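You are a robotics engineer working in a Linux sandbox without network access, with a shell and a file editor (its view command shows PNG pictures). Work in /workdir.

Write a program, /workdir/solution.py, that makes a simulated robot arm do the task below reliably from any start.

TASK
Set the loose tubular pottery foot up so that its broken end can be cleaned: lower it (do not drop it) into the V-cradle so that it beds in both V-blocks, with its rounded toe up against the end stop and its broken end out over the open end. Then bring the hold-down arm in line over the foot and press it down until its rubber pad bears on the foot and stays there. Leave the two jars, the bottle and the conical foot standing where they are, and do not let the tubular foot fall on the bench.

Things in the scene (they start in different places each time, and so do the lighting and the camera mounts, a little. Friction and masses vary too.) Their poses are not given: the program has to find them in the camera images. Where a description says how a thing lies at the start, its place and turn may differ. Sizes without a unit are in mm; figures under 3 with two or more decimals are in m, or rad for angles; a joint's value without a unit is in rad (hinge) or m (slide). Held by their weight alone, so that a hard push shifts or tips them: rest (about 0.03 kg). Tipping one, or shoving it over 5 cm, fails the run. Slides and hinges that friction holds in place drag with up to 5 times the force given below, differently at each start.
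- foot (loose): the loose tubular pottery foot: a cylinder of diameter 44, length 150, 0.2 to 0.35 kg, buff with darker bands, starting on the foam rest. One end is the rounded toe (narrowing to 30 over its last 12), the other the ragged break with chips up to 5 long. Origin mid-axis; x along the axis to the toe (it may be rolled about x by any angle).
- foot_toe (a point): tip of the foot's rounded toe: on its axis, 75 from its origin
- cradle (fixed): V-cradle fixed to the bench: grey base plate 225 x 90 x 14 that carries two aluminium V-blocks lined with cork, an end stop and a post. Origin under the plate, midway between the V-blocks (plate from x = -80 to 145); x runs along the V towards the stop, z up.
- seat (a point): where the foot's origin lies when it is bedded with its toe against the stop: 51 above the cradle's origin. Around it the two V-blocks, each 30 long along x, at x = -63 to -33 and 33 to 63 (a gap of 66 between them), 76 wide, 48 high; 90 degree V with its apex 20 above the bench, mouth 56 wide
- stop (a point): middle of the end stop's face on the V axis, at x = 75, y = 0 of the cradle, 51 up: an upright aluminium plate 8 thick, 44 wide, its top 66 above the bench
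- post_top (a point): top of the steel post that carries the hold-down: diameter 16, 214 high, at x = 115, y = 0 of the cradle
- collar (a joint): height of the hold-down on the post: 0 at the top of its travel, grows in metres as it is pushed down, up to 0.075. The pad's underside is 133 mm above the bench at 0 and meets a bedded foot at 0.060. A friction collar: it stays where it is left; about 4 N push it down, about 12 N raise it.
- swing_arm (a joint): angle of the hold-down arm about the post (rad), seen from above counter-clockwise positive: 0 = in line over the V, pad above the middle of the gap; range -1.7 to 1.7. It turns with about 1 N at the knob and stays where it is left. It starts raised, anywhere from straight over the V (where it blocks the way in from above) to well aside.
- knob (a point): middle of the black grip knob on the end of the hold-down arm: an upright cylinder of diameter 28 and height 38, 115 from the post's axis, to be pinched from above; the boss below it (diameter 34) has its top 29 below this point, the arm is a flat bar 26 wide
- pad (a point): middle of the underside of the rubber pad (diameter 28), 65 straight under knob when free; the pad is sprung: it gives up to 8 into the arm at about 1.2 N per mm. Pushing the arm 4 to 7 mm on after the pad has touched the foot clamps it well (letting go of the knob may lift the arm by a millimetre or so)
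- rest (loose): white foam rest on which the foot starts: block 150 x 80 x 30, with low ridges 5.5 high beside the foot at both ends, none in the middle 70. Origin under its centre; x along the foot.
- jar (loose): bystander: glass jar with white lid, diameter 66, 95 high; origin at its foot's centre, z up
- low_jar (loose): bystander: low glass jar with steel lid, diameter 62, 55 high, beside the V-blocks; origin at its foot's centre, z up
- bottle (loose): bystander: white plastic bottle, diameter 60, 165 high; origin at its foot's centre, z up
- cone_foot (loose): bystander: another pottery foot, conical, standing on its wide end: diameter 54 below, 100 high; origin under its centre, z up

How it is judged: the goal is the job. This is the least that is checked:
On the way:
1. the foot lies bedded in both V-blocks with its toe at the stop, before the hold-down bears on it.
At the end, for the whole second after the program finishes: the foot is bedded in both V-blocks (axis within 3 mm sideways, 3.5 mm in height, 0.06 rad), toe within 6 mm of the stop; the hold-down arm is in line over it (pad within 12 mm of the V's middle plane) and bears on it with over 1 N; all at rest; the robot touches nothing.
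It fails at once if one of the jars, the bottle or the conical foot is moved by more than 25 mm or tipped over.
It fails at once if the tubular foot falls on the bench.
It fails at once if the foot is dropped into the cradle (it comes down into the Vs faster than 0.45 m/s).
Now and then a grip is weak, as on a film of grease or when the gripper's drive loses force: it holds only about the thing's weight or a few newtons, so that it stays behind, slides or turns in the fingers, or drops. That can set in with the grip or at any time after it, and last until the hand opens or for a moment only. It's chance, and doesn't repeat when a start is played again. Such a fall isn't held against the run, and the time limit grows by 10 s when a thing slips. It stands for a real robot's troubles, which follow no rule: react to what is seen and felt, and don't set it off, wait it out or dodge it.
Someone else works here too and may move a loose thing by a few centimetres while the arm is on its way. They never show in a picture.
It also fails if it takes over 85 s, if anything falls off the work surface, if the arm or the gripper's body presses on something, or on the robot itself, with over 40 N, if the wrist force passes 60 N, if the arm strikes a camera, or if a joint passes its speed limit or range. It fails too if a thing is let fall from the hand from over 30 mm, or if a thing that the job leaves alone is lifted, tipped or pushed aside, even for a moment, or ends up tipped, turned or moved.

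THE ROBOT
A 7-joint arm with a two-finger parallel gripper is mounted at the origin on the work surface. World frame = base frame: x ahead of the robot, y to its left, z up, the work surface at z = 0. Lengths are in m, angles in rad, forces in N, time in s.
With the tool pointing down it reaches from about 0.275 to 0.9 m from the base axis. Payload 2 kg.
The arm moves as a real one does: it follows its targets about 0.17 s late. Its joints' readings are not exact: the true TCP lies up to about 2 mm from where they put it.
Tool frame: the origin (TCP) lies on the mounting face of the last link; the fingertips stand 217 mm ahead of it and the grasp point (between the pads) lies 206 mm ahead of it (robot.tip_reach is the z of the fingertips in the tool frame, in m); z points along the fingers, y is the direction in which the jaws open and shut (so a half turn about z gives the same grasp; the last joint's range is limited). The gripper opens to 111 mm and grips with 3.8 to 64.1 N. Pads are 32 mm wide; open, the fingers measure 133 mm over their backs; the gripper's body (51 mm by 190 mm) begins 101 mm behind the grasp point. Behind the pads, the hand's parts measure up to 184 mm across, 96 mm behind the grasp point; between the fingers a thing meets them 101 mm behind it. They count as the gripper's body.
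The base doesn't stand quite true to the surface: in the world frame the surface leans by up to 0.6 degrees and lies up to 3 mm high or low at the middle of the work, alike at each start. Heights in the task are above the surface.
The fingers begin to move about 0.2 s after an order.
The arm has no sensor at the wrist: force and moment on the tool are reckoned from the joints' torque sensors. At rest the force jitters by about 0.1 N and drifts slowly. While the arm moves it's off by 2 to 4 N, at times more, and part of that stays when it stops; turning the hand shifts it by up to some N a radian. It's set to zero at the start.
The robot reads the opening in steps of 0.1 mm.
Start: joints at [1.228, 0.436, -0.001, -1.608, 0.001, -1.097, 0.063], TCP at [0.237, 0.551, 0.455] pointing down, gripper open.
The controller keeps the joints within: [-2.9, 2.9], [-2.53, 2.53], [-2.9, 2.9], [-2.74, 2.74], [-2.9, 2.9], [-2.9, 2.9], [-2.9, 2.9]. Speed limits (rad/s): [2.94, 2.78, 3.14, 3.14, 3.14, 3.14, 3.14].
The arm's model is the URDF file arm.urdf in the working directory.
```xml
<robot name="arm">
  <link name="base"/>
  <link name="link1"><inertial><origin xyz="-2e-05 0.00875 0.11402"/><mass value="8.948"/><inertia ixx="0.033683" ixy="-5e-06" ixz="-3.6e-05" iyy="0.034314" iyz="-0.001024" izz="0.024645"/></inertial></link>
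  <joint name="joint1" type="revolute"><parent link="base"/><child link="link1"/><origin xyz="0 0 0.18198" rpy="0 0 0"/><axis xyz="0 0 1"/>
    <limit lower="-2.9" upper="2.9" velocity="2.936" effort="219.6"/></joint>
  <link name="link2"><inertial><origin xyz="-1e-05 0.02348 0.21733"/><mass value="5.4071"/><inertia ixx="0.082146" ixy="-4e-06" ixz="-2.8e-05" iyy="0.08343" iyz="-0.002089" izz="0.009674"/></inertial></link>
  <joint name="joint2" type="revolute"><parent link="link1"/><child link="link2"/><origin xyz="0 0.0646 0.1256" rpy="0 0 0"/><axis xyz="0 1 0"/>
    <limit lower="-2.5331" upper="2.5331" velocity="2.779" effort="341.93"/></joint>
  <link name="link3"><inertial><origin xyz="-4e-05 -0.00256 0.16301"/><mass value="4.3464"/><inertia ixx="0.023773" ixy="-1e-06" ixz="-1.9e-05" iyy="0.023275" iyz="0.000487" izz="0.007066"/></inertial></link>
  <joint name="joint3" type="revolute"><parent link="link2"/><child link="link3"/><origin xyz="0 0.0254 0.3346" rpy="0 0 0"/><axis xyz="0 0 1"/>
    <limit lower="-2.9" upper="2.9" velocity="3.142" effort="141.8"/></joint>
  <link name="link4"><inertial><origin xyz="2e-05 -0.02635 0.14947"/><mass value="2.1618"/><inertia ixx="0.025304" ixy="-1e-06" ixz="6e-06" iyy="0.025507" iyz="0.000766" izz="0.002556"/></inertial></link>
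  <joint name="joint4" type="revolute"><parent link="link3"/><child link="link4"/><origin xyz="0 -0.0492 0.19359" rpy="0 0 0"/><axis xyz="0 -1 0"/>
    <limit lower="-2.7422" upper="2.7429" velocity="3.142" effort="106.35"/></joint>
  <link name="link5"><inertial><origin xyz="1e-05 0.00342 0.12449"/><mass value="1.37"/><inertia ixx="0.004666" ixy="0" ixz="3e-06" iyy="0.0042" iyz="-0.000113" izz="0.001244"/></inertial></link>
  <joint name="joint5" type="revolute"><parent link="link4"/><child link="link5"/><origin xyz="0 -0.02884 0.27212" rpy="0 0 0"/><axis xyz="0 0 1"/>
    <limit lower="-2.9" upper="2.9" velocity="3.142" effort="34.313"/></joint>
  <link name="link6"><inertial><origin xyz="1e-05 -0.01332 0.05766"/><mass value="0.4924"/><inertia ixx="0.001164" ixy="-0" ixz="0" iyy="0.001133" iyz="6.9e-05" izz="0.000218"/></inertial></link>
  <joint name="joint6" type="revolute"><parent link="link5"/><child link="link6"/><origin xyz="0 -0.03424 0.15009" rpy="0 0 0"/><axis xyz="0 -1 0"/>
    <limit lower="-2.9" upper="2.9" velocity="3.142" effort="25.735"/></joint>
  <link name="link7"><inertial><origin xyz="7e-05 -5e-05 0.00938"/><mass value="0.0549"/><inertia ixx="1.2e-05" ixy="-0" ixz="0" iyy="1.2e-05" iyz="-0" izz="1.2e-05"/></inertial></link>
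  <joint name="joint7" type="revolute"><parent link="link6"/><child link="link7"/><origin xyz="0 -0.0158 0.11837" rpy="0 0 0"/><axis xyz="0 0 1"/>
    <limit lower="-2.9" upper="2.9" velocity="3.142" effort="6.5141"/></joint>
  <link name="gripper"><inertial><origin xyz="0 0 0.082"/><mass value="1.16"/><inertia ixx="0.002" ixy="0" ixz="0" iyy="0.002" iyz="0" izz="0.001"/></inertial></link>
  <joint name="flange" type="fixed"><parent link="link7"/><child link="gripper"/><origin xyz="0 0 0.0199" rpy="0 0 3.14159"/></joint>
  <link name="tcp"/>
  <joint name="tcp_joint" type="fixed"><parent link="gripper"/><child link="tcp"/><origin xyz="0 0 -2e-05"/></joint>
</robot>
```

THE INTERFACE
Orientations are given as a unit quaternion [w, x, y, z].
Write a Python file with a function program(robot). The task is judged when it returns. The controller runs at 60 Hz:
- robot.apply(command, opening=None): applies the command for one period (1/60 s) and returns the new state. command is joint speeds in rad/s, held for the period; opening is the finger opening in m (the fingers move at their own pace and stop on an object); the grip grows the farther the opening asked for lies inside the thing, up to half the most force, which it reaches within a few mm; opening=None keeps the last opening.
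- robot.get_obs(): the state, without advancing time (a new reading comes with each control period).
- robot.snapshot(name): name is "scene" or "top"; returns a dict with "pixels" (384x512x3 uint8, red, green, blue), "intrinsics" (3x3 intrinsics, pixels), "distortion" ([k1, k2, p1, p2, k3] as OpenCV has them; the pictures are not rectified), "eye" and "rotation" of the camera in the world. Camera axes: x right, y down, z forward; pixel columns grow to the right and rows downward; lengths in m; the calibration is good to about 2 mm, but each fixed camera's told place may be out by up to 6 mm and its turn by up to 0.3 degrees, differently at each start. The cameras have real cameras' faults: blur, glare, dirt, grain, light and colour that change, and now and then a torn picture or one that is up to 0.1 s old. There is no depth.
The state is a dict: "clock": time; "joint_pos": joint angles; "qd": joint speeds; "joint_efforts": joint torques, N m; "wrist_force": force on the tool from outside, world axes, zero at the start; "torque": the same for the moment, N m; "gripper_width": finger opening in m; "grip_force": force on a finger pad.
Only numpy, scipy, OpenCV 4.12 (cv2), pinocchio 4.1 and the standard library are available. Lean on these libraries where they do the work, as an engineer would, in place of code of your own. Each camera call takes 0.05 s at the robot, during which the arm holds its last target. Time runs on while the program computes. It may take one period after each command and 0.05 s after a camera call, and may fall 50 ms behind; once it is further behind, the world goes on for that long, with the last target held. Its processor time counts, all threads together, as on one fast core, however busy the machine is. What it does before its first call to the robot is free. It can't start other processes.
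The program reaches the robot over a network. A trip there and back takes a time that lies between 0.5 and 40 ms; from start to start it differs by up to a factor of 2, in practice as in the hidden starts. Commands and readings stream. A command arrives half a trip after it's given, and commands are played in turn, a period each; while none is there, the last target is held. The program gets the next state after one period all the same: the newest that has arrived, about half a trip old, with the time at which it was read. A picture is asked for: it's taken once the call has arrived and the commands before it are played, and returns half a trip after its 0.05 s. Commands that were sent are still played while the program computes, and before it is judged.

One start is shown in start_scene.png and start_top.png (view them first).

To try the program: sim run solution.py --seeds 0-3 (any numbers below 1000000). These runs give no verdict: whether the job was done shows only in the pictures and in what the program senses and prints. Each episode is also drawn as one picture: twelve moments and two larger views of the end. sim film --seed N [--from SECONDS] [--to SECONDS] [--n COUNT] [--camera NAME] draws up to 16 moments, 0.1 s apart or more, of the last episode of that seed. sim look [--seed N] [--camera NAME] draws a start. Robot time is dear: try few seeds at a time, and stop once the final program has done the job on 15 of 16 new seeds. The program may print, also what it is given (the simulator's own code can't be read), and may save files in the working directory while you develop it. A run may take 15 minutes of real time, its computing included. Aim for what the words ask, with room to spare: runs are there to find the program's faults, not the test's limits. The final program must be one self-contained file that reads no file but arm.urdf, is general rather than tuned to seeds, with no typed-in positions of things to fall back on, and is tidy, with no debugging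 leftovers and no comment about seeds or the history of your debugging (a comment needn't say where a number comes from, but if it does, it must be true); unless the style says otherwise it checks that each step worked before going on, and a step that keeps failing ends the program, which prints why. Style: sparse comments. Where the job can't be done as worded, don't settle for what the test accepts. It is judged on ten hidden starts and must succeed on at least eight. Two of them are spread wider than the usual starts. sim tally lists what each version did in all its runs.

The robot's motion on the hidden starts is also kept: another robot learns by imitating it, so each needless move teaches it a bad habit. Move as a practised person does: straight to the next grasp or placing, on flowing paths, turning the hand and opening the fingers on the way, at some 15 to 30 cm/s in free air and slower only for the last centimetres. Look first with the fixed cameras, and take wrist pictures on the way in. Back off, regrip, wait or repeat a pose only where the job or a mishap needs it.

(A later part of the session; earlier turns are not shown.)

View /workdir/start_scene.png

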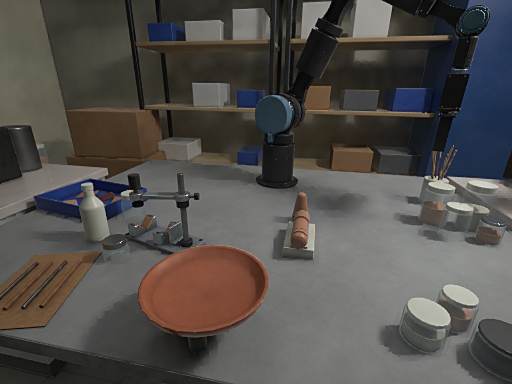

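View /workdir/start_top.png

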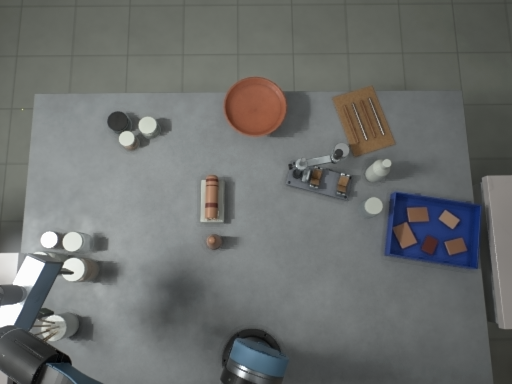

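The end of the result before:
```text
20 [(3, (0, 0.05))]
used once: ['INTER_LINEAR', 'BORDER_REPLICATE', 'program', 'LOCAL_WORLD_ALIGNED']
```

```bash
cd /workdir; sim run solution.py --seeds 100-107 | grep -v printed:
```

```text
seed 100: ran (21.87 s, 0.47 s of it while the program computed)
  peaks (forces smoothed over 0.04 s; joint_speed as a share of its limit): {'wrist_N': 25.82, 'joint_speed': 0.54}
    Clamped. As seen: toe 0.5 mm from the stop, pad 0.1 mm off line and pressed in 3.3 mm
seed 101: ran (21.57 s, 0.53 s of it while the program computed)
  peaks (forces smoothed over 0.04 s; joint_speed as a share of its limit): {'wrist_N': 25.0, 'joint_speed': 0.55}
    Clamped. As seen: toe 0.6 mm from the stop, pad 5.8 mm off line and pressed in 4.4 mm
seed 102: ran (22.17 s, 0.42 s of it while the program computed)
  peaks (forces smoothed over 0.04 s; joint_speed as a share of its limit): {'wrist_N': 15.1, 'joint_speed': 0.51}
    Clamped. As seen: toe 1.0 mm from the stop, pad 1.0 mm off line and pressed in 4.0 mm
seed 103: ran (22.25 s, 0.56 s of it while the program computed)
  peaks (forces smoothed over 0.04 s; joint_speed as a share of its limit): {'wrist_N': 28.76, 'joint_speed': 0.59}
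    Clamped. As seen: toe 0.5 mm from the stop, pad 0.7 mm off line and pressed in 4.1 mm
seed 104: ran (21.78 s, 0.48 s of it while the program computed)
  peaks (forces smoothed over 0.04 s; joint_speed as a share of its limit): {'wrist_N': 19.47, 'joint_speed': 0.43}
    Clamped. As seen: toe 0.9 mm from the stop, pad 0.6 mm off line and pressed in 4.2 mm
seed 105: ran (21.23 s, 0.44 s of it while the program computed)
  peaks (forces smoothed over 0.04 s; joint_speed as a share of its limit): {'wrist_N': 29.49, 'joint_speed': 0.54}
    Clamped. As seen: toe 0.4 mm from the stop, pad 2.6 mm off line and pressed in 2.9 mm
seed 106: ran (20.9 s, 0.43 s of it while the program computed)
  peaks (forces smoothed over 0.04 s; joint_speed as a share of its limit): {'wrist_N': 17.9, 'joint_speed': 0.56}
    Clamped. As seen: toe -0.3 mm from the stop, pad 1.3 mm off line and pressed in 2.3 mm
seed 107: ran (21.77 s, 0.39 s of it while the program computed)
  peaks (forces smoothed over 0.04 s; joint_speed as a share of its limit): {'wrist_N': 27.34, 'joint_speed': 0.52}
    Clamped. As seen: toe 1.0 mm from the stop, pad 0.5 mm off line and pressed in 2.3 mm
seed 100 drawn, picture: /workdir/pics/film_100_100.png
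seed 101 drawn, picture: /workdir/pics/film_100_101.png
seed 102 drawn, picture: /workdir/pics/film_100_102.png
seed 103 drawn, picture: /workdir/pics/film_100_103.png
seed 104 drawn, picture: /workdir/pics/film_100_104.png
seed 105 drawn, picture: /workdir/pics/film_100_105.png
seed 106 drawn, picture: /workdir/pics/film_100_106.png
seed 107 drawn, picture: /workdir/pics/film_100_107.png
8 run
```

```bash
cd /workdir; python3 - <<'E'
import cv2,numpy as np
o=[cv2.imread('pics/film_100_%d.png'%s)[675:,600:][130:330,100:560] for s in range(100,108)]
o=[cv2.resize(a,None,fx=2,fy=2,interpolation=cv2.INTER_CUBIC) for a in o]
cv2.imwrite('pics/z.png',np.vstack([np.hstack(o[i:i+2]) for i in range(0,8,2)]))
E
```

View /workdir/pics/z.png

View /workdir/pics/film_100_101.png

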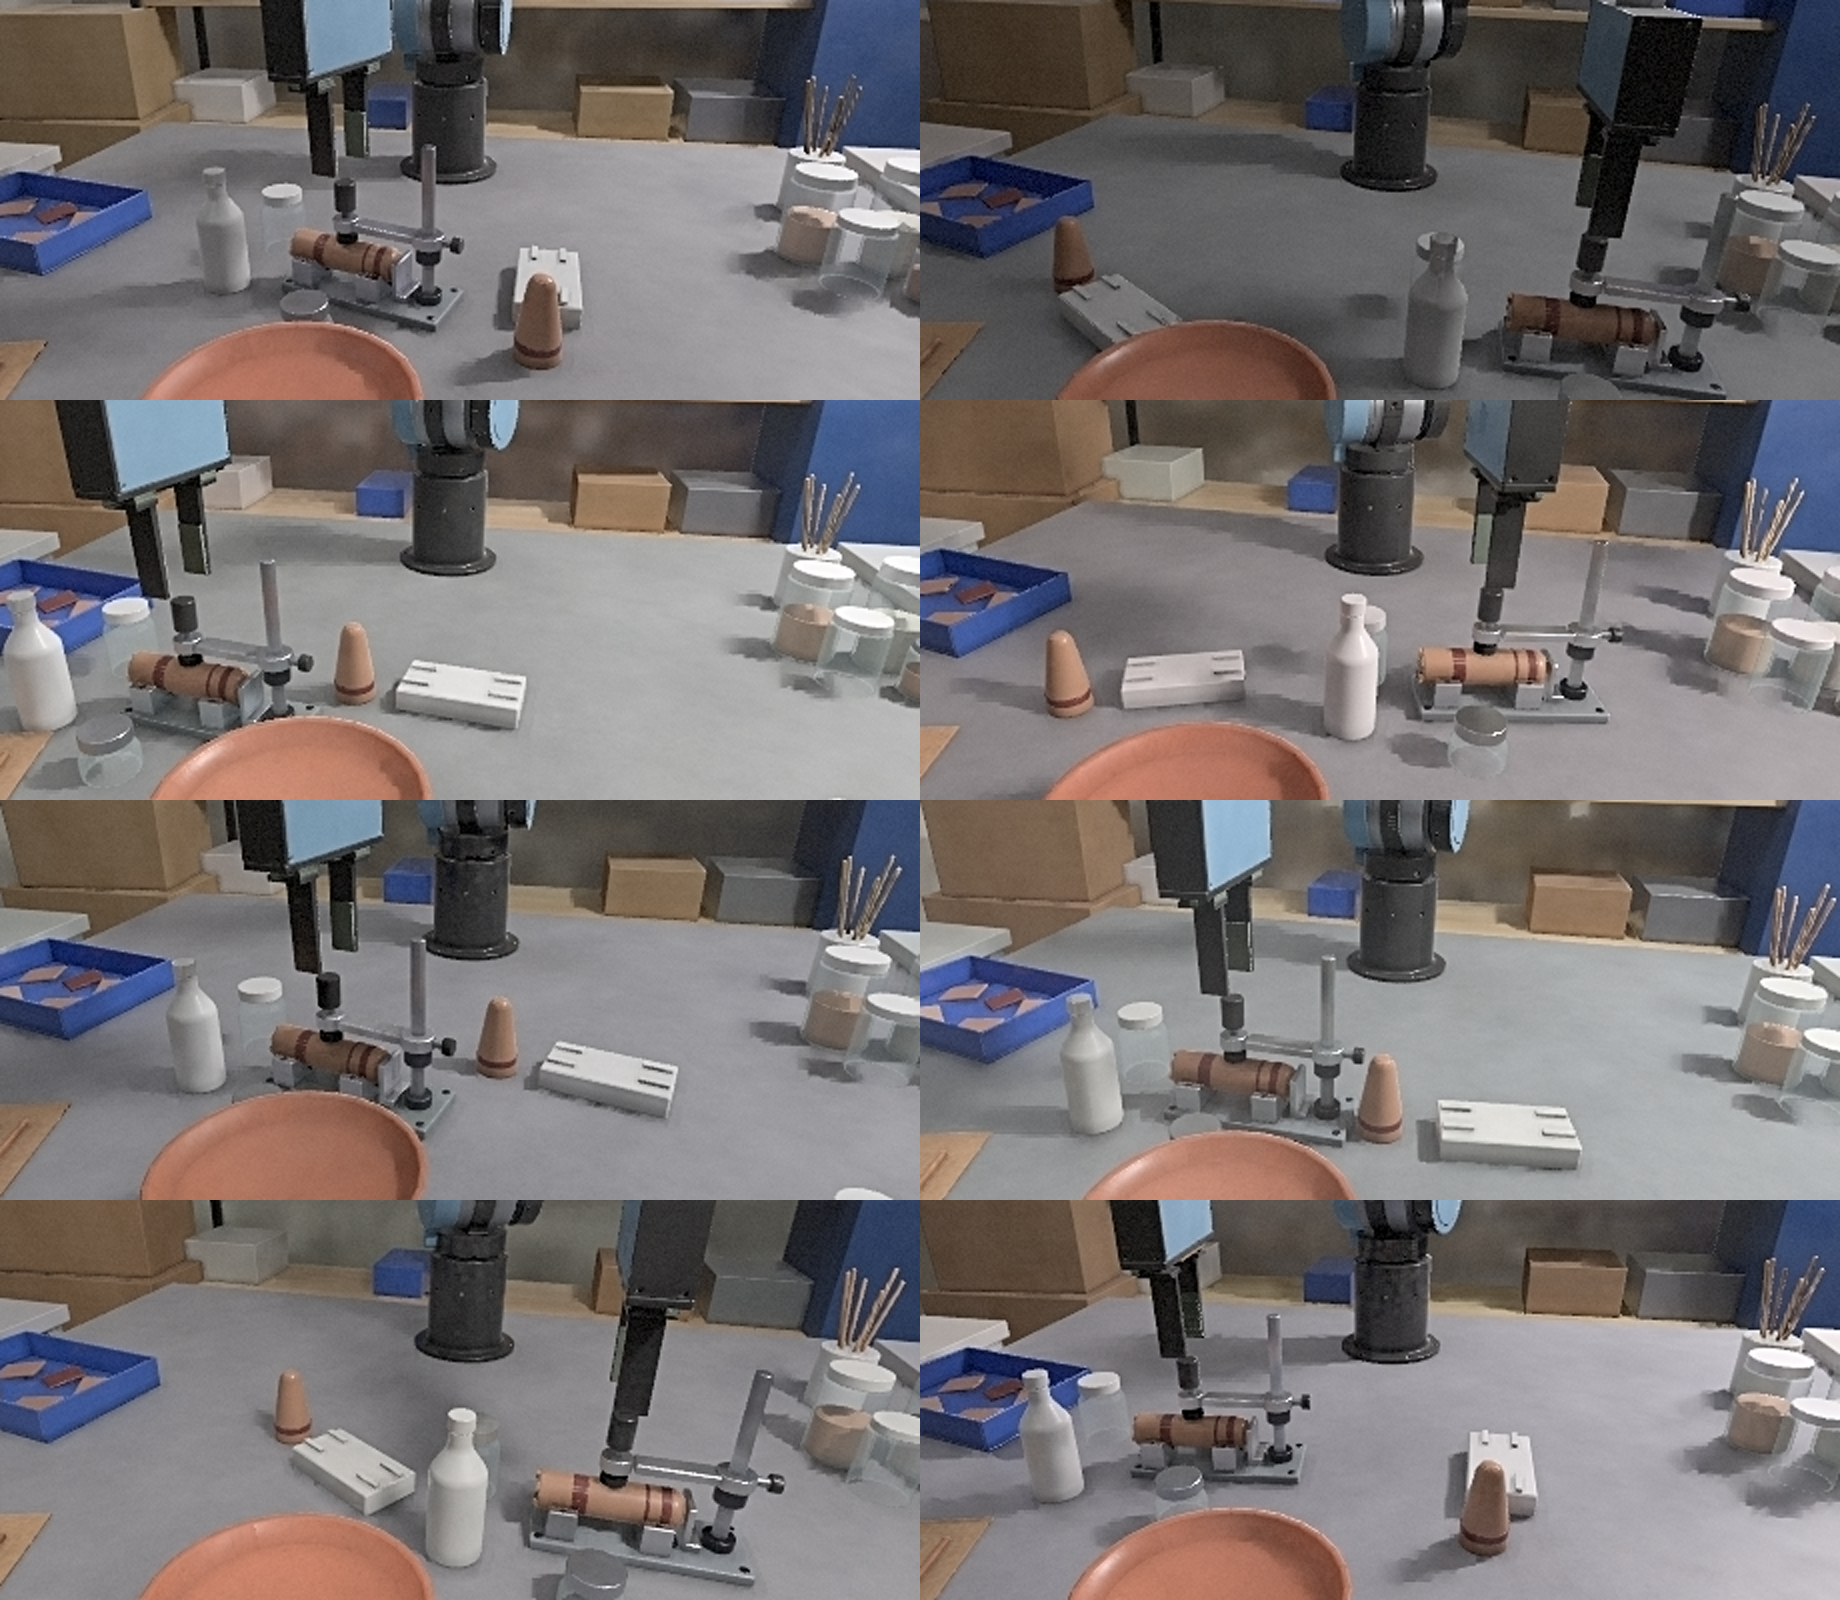

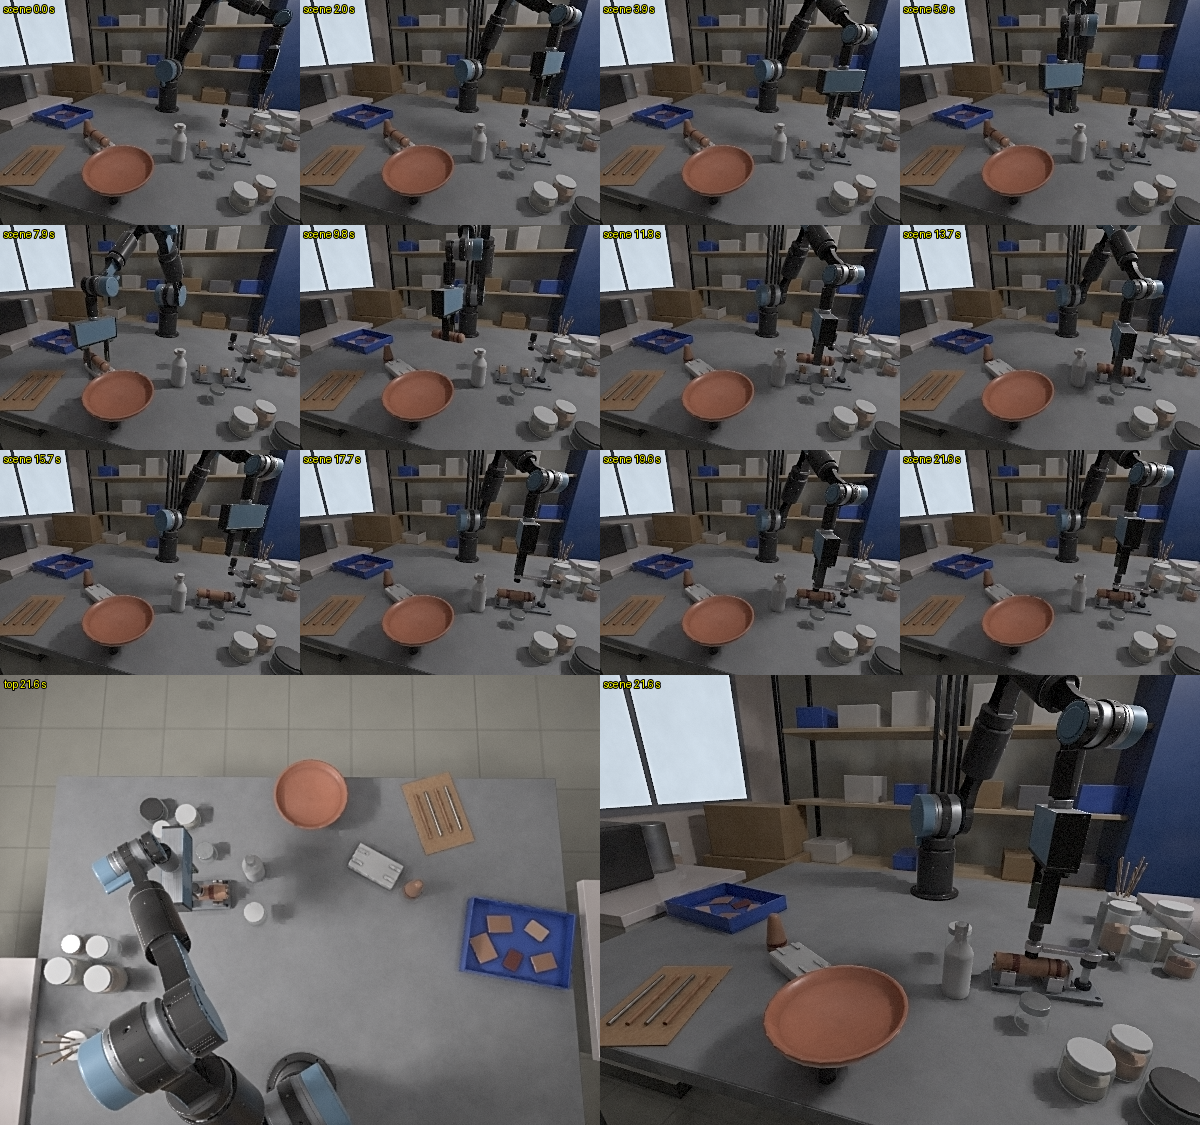

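```bash
cd /workdir; sim run solution.py --seeds 108-115 > /tmp/o.txt; grep -v -e printed: -e drawn /tmp/o.txt; python3 - <<'E'
import cv2,numpy as np,re
fs=re.findall(r'picture: (\S+)',open('/tmp/o.txt').read()); print(fs)
o=[cv2.resize(cv2.imread(f)[675:,600:][130:330,100:560],None,fx=2,fy=2,interpolation=cv2.INTER_CUBIC) for f in fs]
cv2.imwrite('pics/z.png',np.vstack([np.hstack(o[i:i+2]) for i in range(0,8,2)]))
E
```

View /workdir/pics/z.png

```text
seed 108: ran (23.76 s, 0.54 s of it while the program computed)
  peaks (forces smoothed over 0.04 s; joint_speed as a share of its limit): {'wrist_N': 28.92, 'joint_speed': 0.4}
    Clamped. As seen: toe 1.9 mm from the stop, pad 1.2 mm off line and pressed in 3.1 mm
seed 109: ran (21.22 s, 0.48 s of it while the program computed)
  peaks (forces smoothed over 0.04 s; joint_speed as a share of its limit): {'wrist_N': 33.88, 'joint_speed': 0.59}
    Clamped. As seen: toe 0.1 mm from the stop, pad 0.0 mm off line and pressed in 2.3 mm
seed 110: ran (21.79 s, 0.53 s of it while the program computed)
  peaks (forces smoothed over 0.04 s; joint_speed as a share of its limit): {'wrist_N': 26.75, 'joint_speed': 0.51}
    Clamped. As seen: toe 0.8 mm from the stop, pad 3.1 mm off line and pressed in 3.4 mm
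seed 111: ran (25.44 s, 0.57 s of it while the program computed)
  peaks (forces smoothed over 0.04 s; joint_speed as a share of its limit): {'wrist_N': 25.19, 'joint_speed': 0.39}
    bed_foot: the grip was lost
    Clamped. As seen: toe 1.2 mm from the stop, pad 2.7 mm off line and pressed in 3.9 mm
seed 112: ran (21.63 s, 0.53 s of it while the program computed)
  peaks (forces smoothed over 0.04 s; joint_speed as a share of its limit): {'wrist_N': 34.69, 'joint_speed': 0.63}
    Clamped. As seen: toe 0.6 mm from the stop, pad 0.2 mm off line and pressed in 2.0 mm
seed 113: ran (22.48 s, 0.48 s of it while the program computed)
  peaks (forces smoothed over 0.04 s; joint_speed as a share of its limit): {'wrist_N': 28.85, 'joint_speed': 0.62}
    Clamped. As seen: toe 1.5 mm from the stop, pad 0.3 mm off line and pressed in 3.3 mm
seed 114: ran (22.19 s, 0.47 s of it while the program computed)
  peaks (forces smoothed over 0.04 s; joint_speed as a share of its limit): {'wrist_N': 27.14, 'joint_speed': 0.46}
    Clamped. As seen: toe -0.1 mm from the stop, pad 0.9 mm off line and pressed in 3.9 mm
seed 115: ran (20.67 s, 0.51 s of it while the program computed)
  peaks (forces smoothed over 0.04 s; joint_speed as a share of its limit): {'wrist_N': 27.77, 'joint_speed': 0.6}
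    Clamped. As seen: toe 0.4 mm from the stop, pad 0.1 mm off line and pressed in 2.9 mm
8 run
['/workdir/pics/film_108_108.png', '/workdir/pics/film_108_109.png', '/workdir/pics/film_108_110.png', '/workdir/pics/film_108_111.png', '/workdir/pics/film_108_112.png', '/workdir/pics/film_108_113.png', '/workdir/pics/film_108_114.png', '/workdir/pics/film_108_115.png']
```

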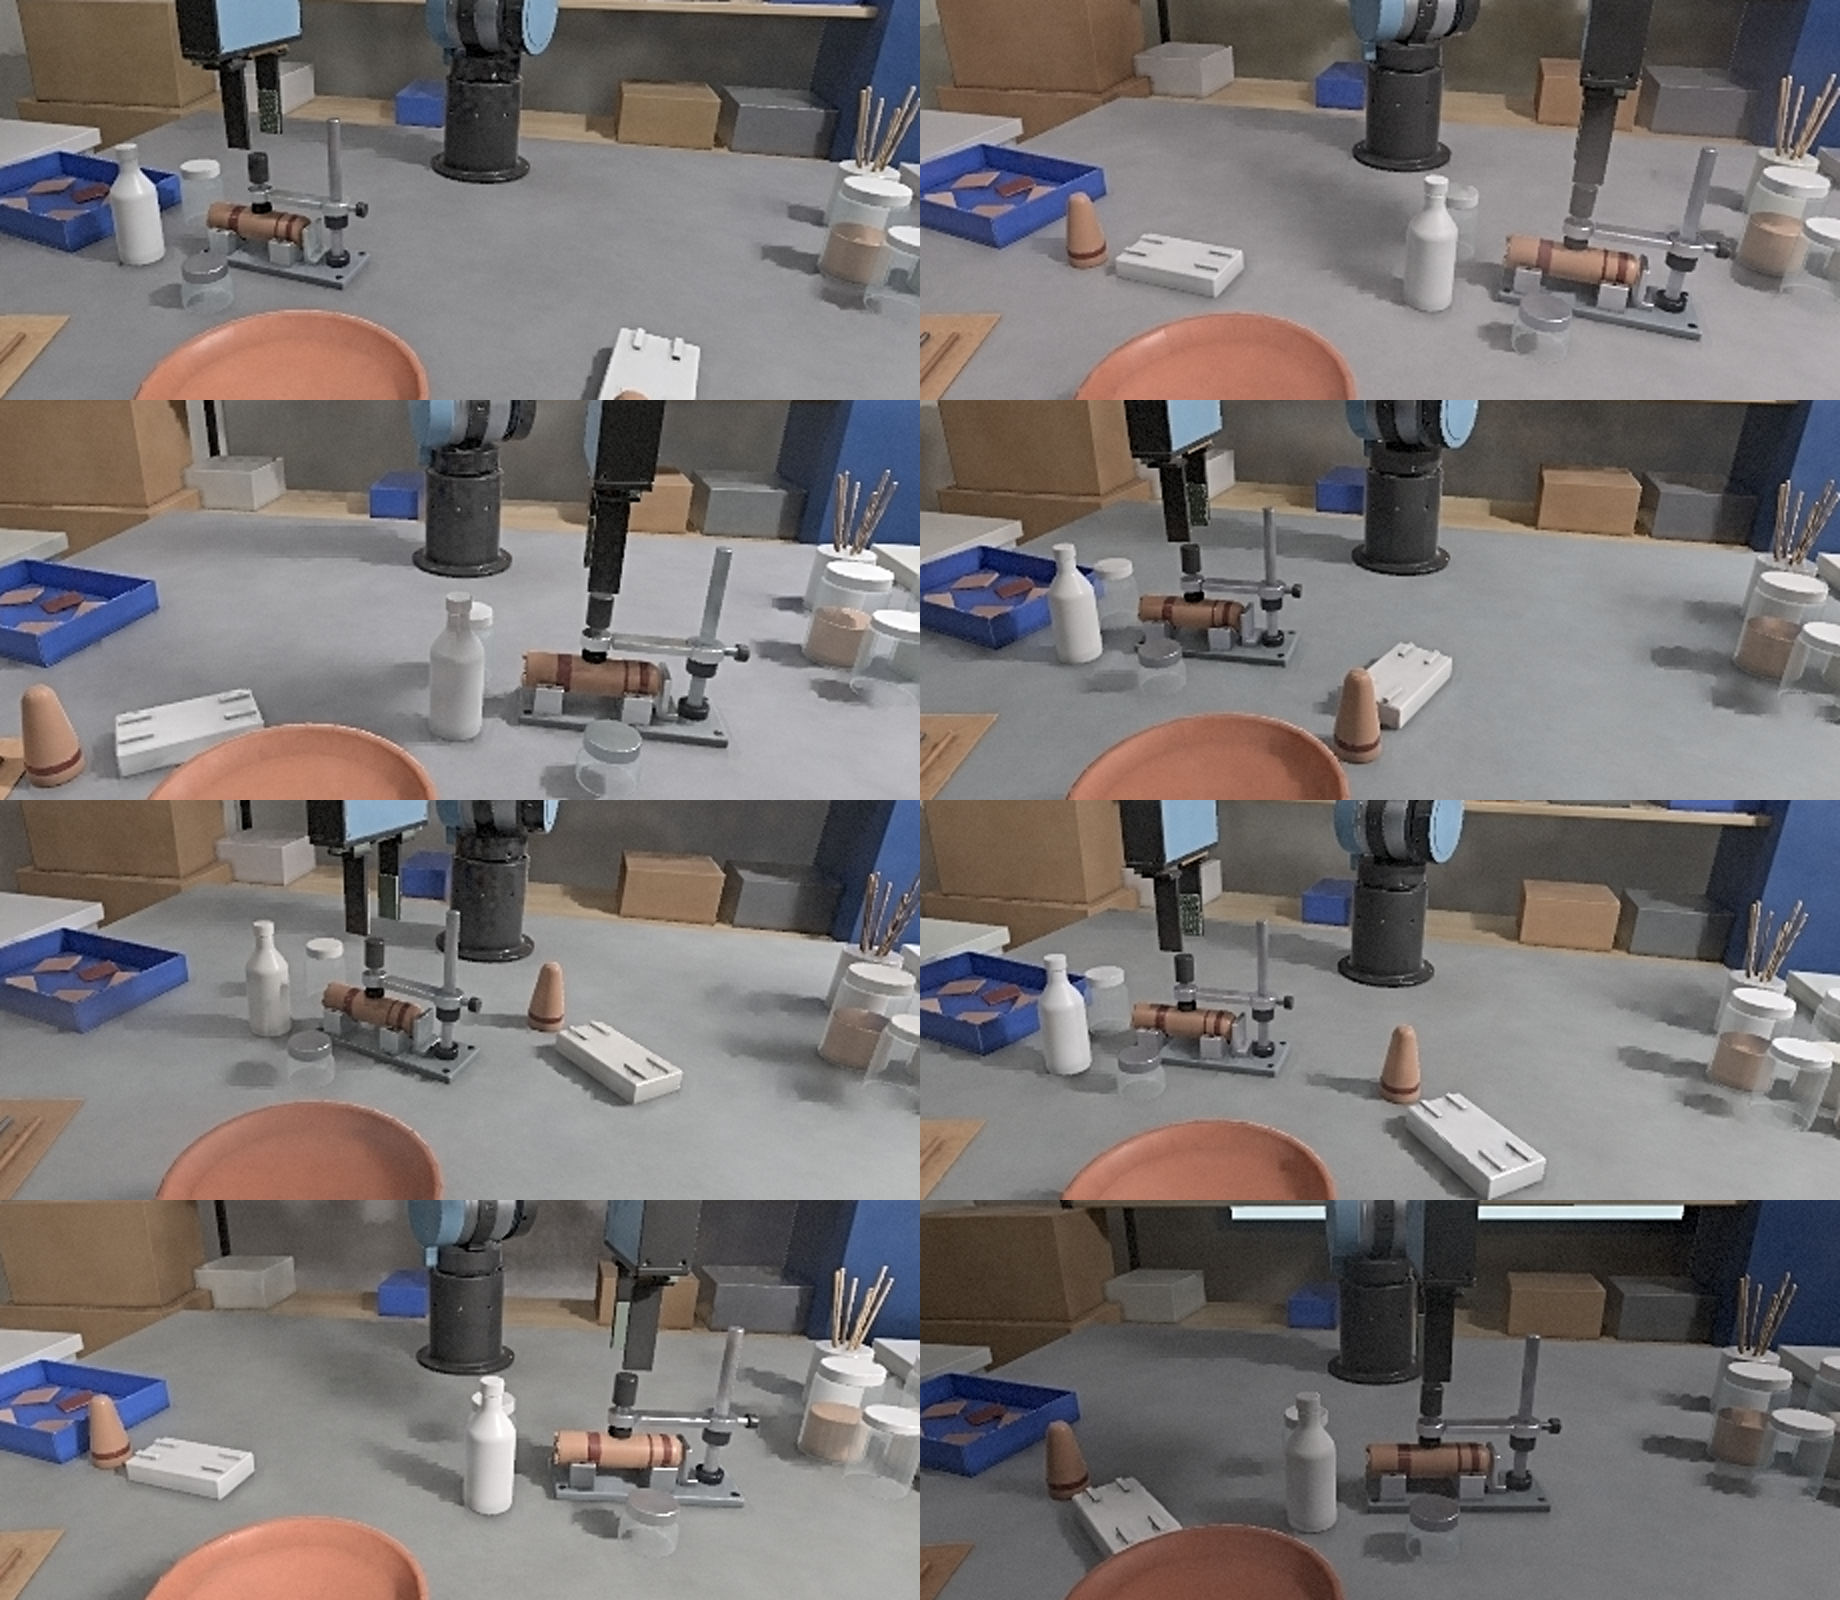

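```bash
cd /workdir; sim film --seed 111 --from 8 --to 15 --n 16 | tee /tmp/f; cp $(cut -d' ' -f2 /tmp/f) pics/z.png; sim tally; grep -n -e 'open(' -e 'print(' -e '^import' -e '^from' -e seed solution.py
```

View /workdir/pics/z.png

```text
picture: /workdir/pics/part_4_111.png
version 1, dev/cap.py: 2 runs, on seeds 0-1; peak wrist force 0 N, highest fall 0 mm, largest shift of a thing to be left alone 0 mm
version 2, dev/cap.py: 62 runs, on seeds 2-63; peak wrist force 0 N, highest fall 0 mm, largest shift of a thing to be left alone 0 mm
version 3, exp.py: 2 runs, on seeds 0-1; peak wrist force 54 N, highest fall 0 mm, largest shift of a thing to be left alone 0 mm
version 4, exp.py: 6 runs, on seeds 2-7; peak wrist force 24 N, highest fall 0 mm, largest shift of a thing to be left alone 2 mm
version 5, exp.py: 8 runs, on seeds 8-15; peak wrist force 46 N, highest fall 0 mm, largest shift of a thing to be left alone 2 mm
version 6, fault.py: 2 runs, on seeds 12,14; peak wrist force 60 N, highest fall 89 mm, largest shift of a thing to be left alone 33 mm
version 7, fault.py: 5 runs, on seeds 12,16-18,21; peak wrist force 60 N, highest fall 127 mm, largest shift of a thing to be left alone 221 mm
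version 8, fault.py: 3 runs, on seeds 13,18-19; peak wrist force 64 N, highest fall 36 mm, largest shift of a thing to be left alone 2 mm
version 9, fault.py: 2 runs, on seeds 19,53; peak wrist force 31 N, highest fall 28 mm, largest shift of a thing to be left alone 0 mm
version 10, solution.py as it stands: 16 runs, on seeds 100-115; peak wrist force 35 N, highest fall 0 mm, largest shift of a thing to be left alone 3 mm
2:from collections import deque
4:import cv2
5:import numpy as np
6:import pinocchio as pin
7:from scipy.ndimage import gaussian_filter1d
8:from scipy.spatial.transform import Rotation
653:            print(f"{step.__name__}: {mishap}")
1038:        print("The pad was felt to bear on the foot, but the camera does not show the hold-down")
1048:        print("Stopped:", mishap)
1051:    print(f"Clamped. As seen: toe {gap * 1000:.1f} mm from the stop, pad {abs(off_line) * 1000:.1f} mm off line "
```

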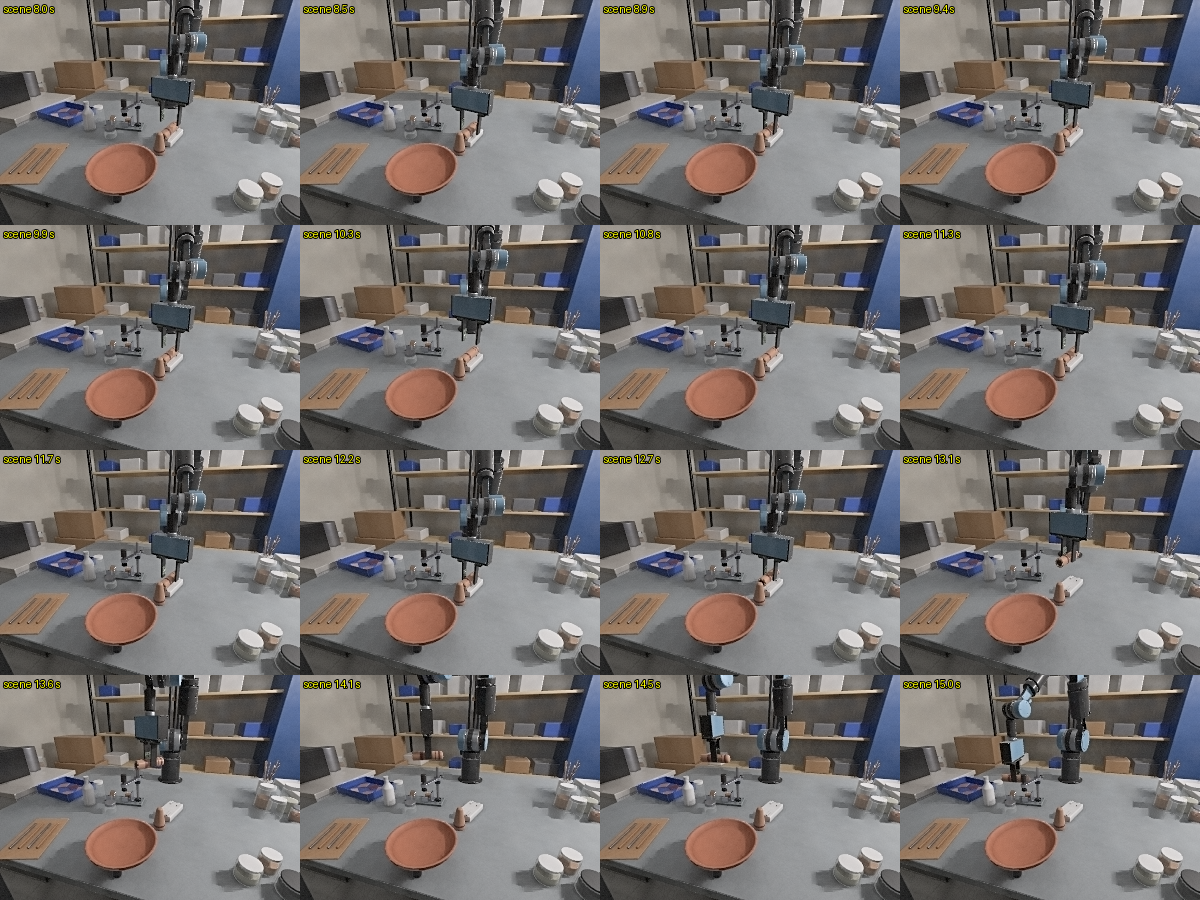

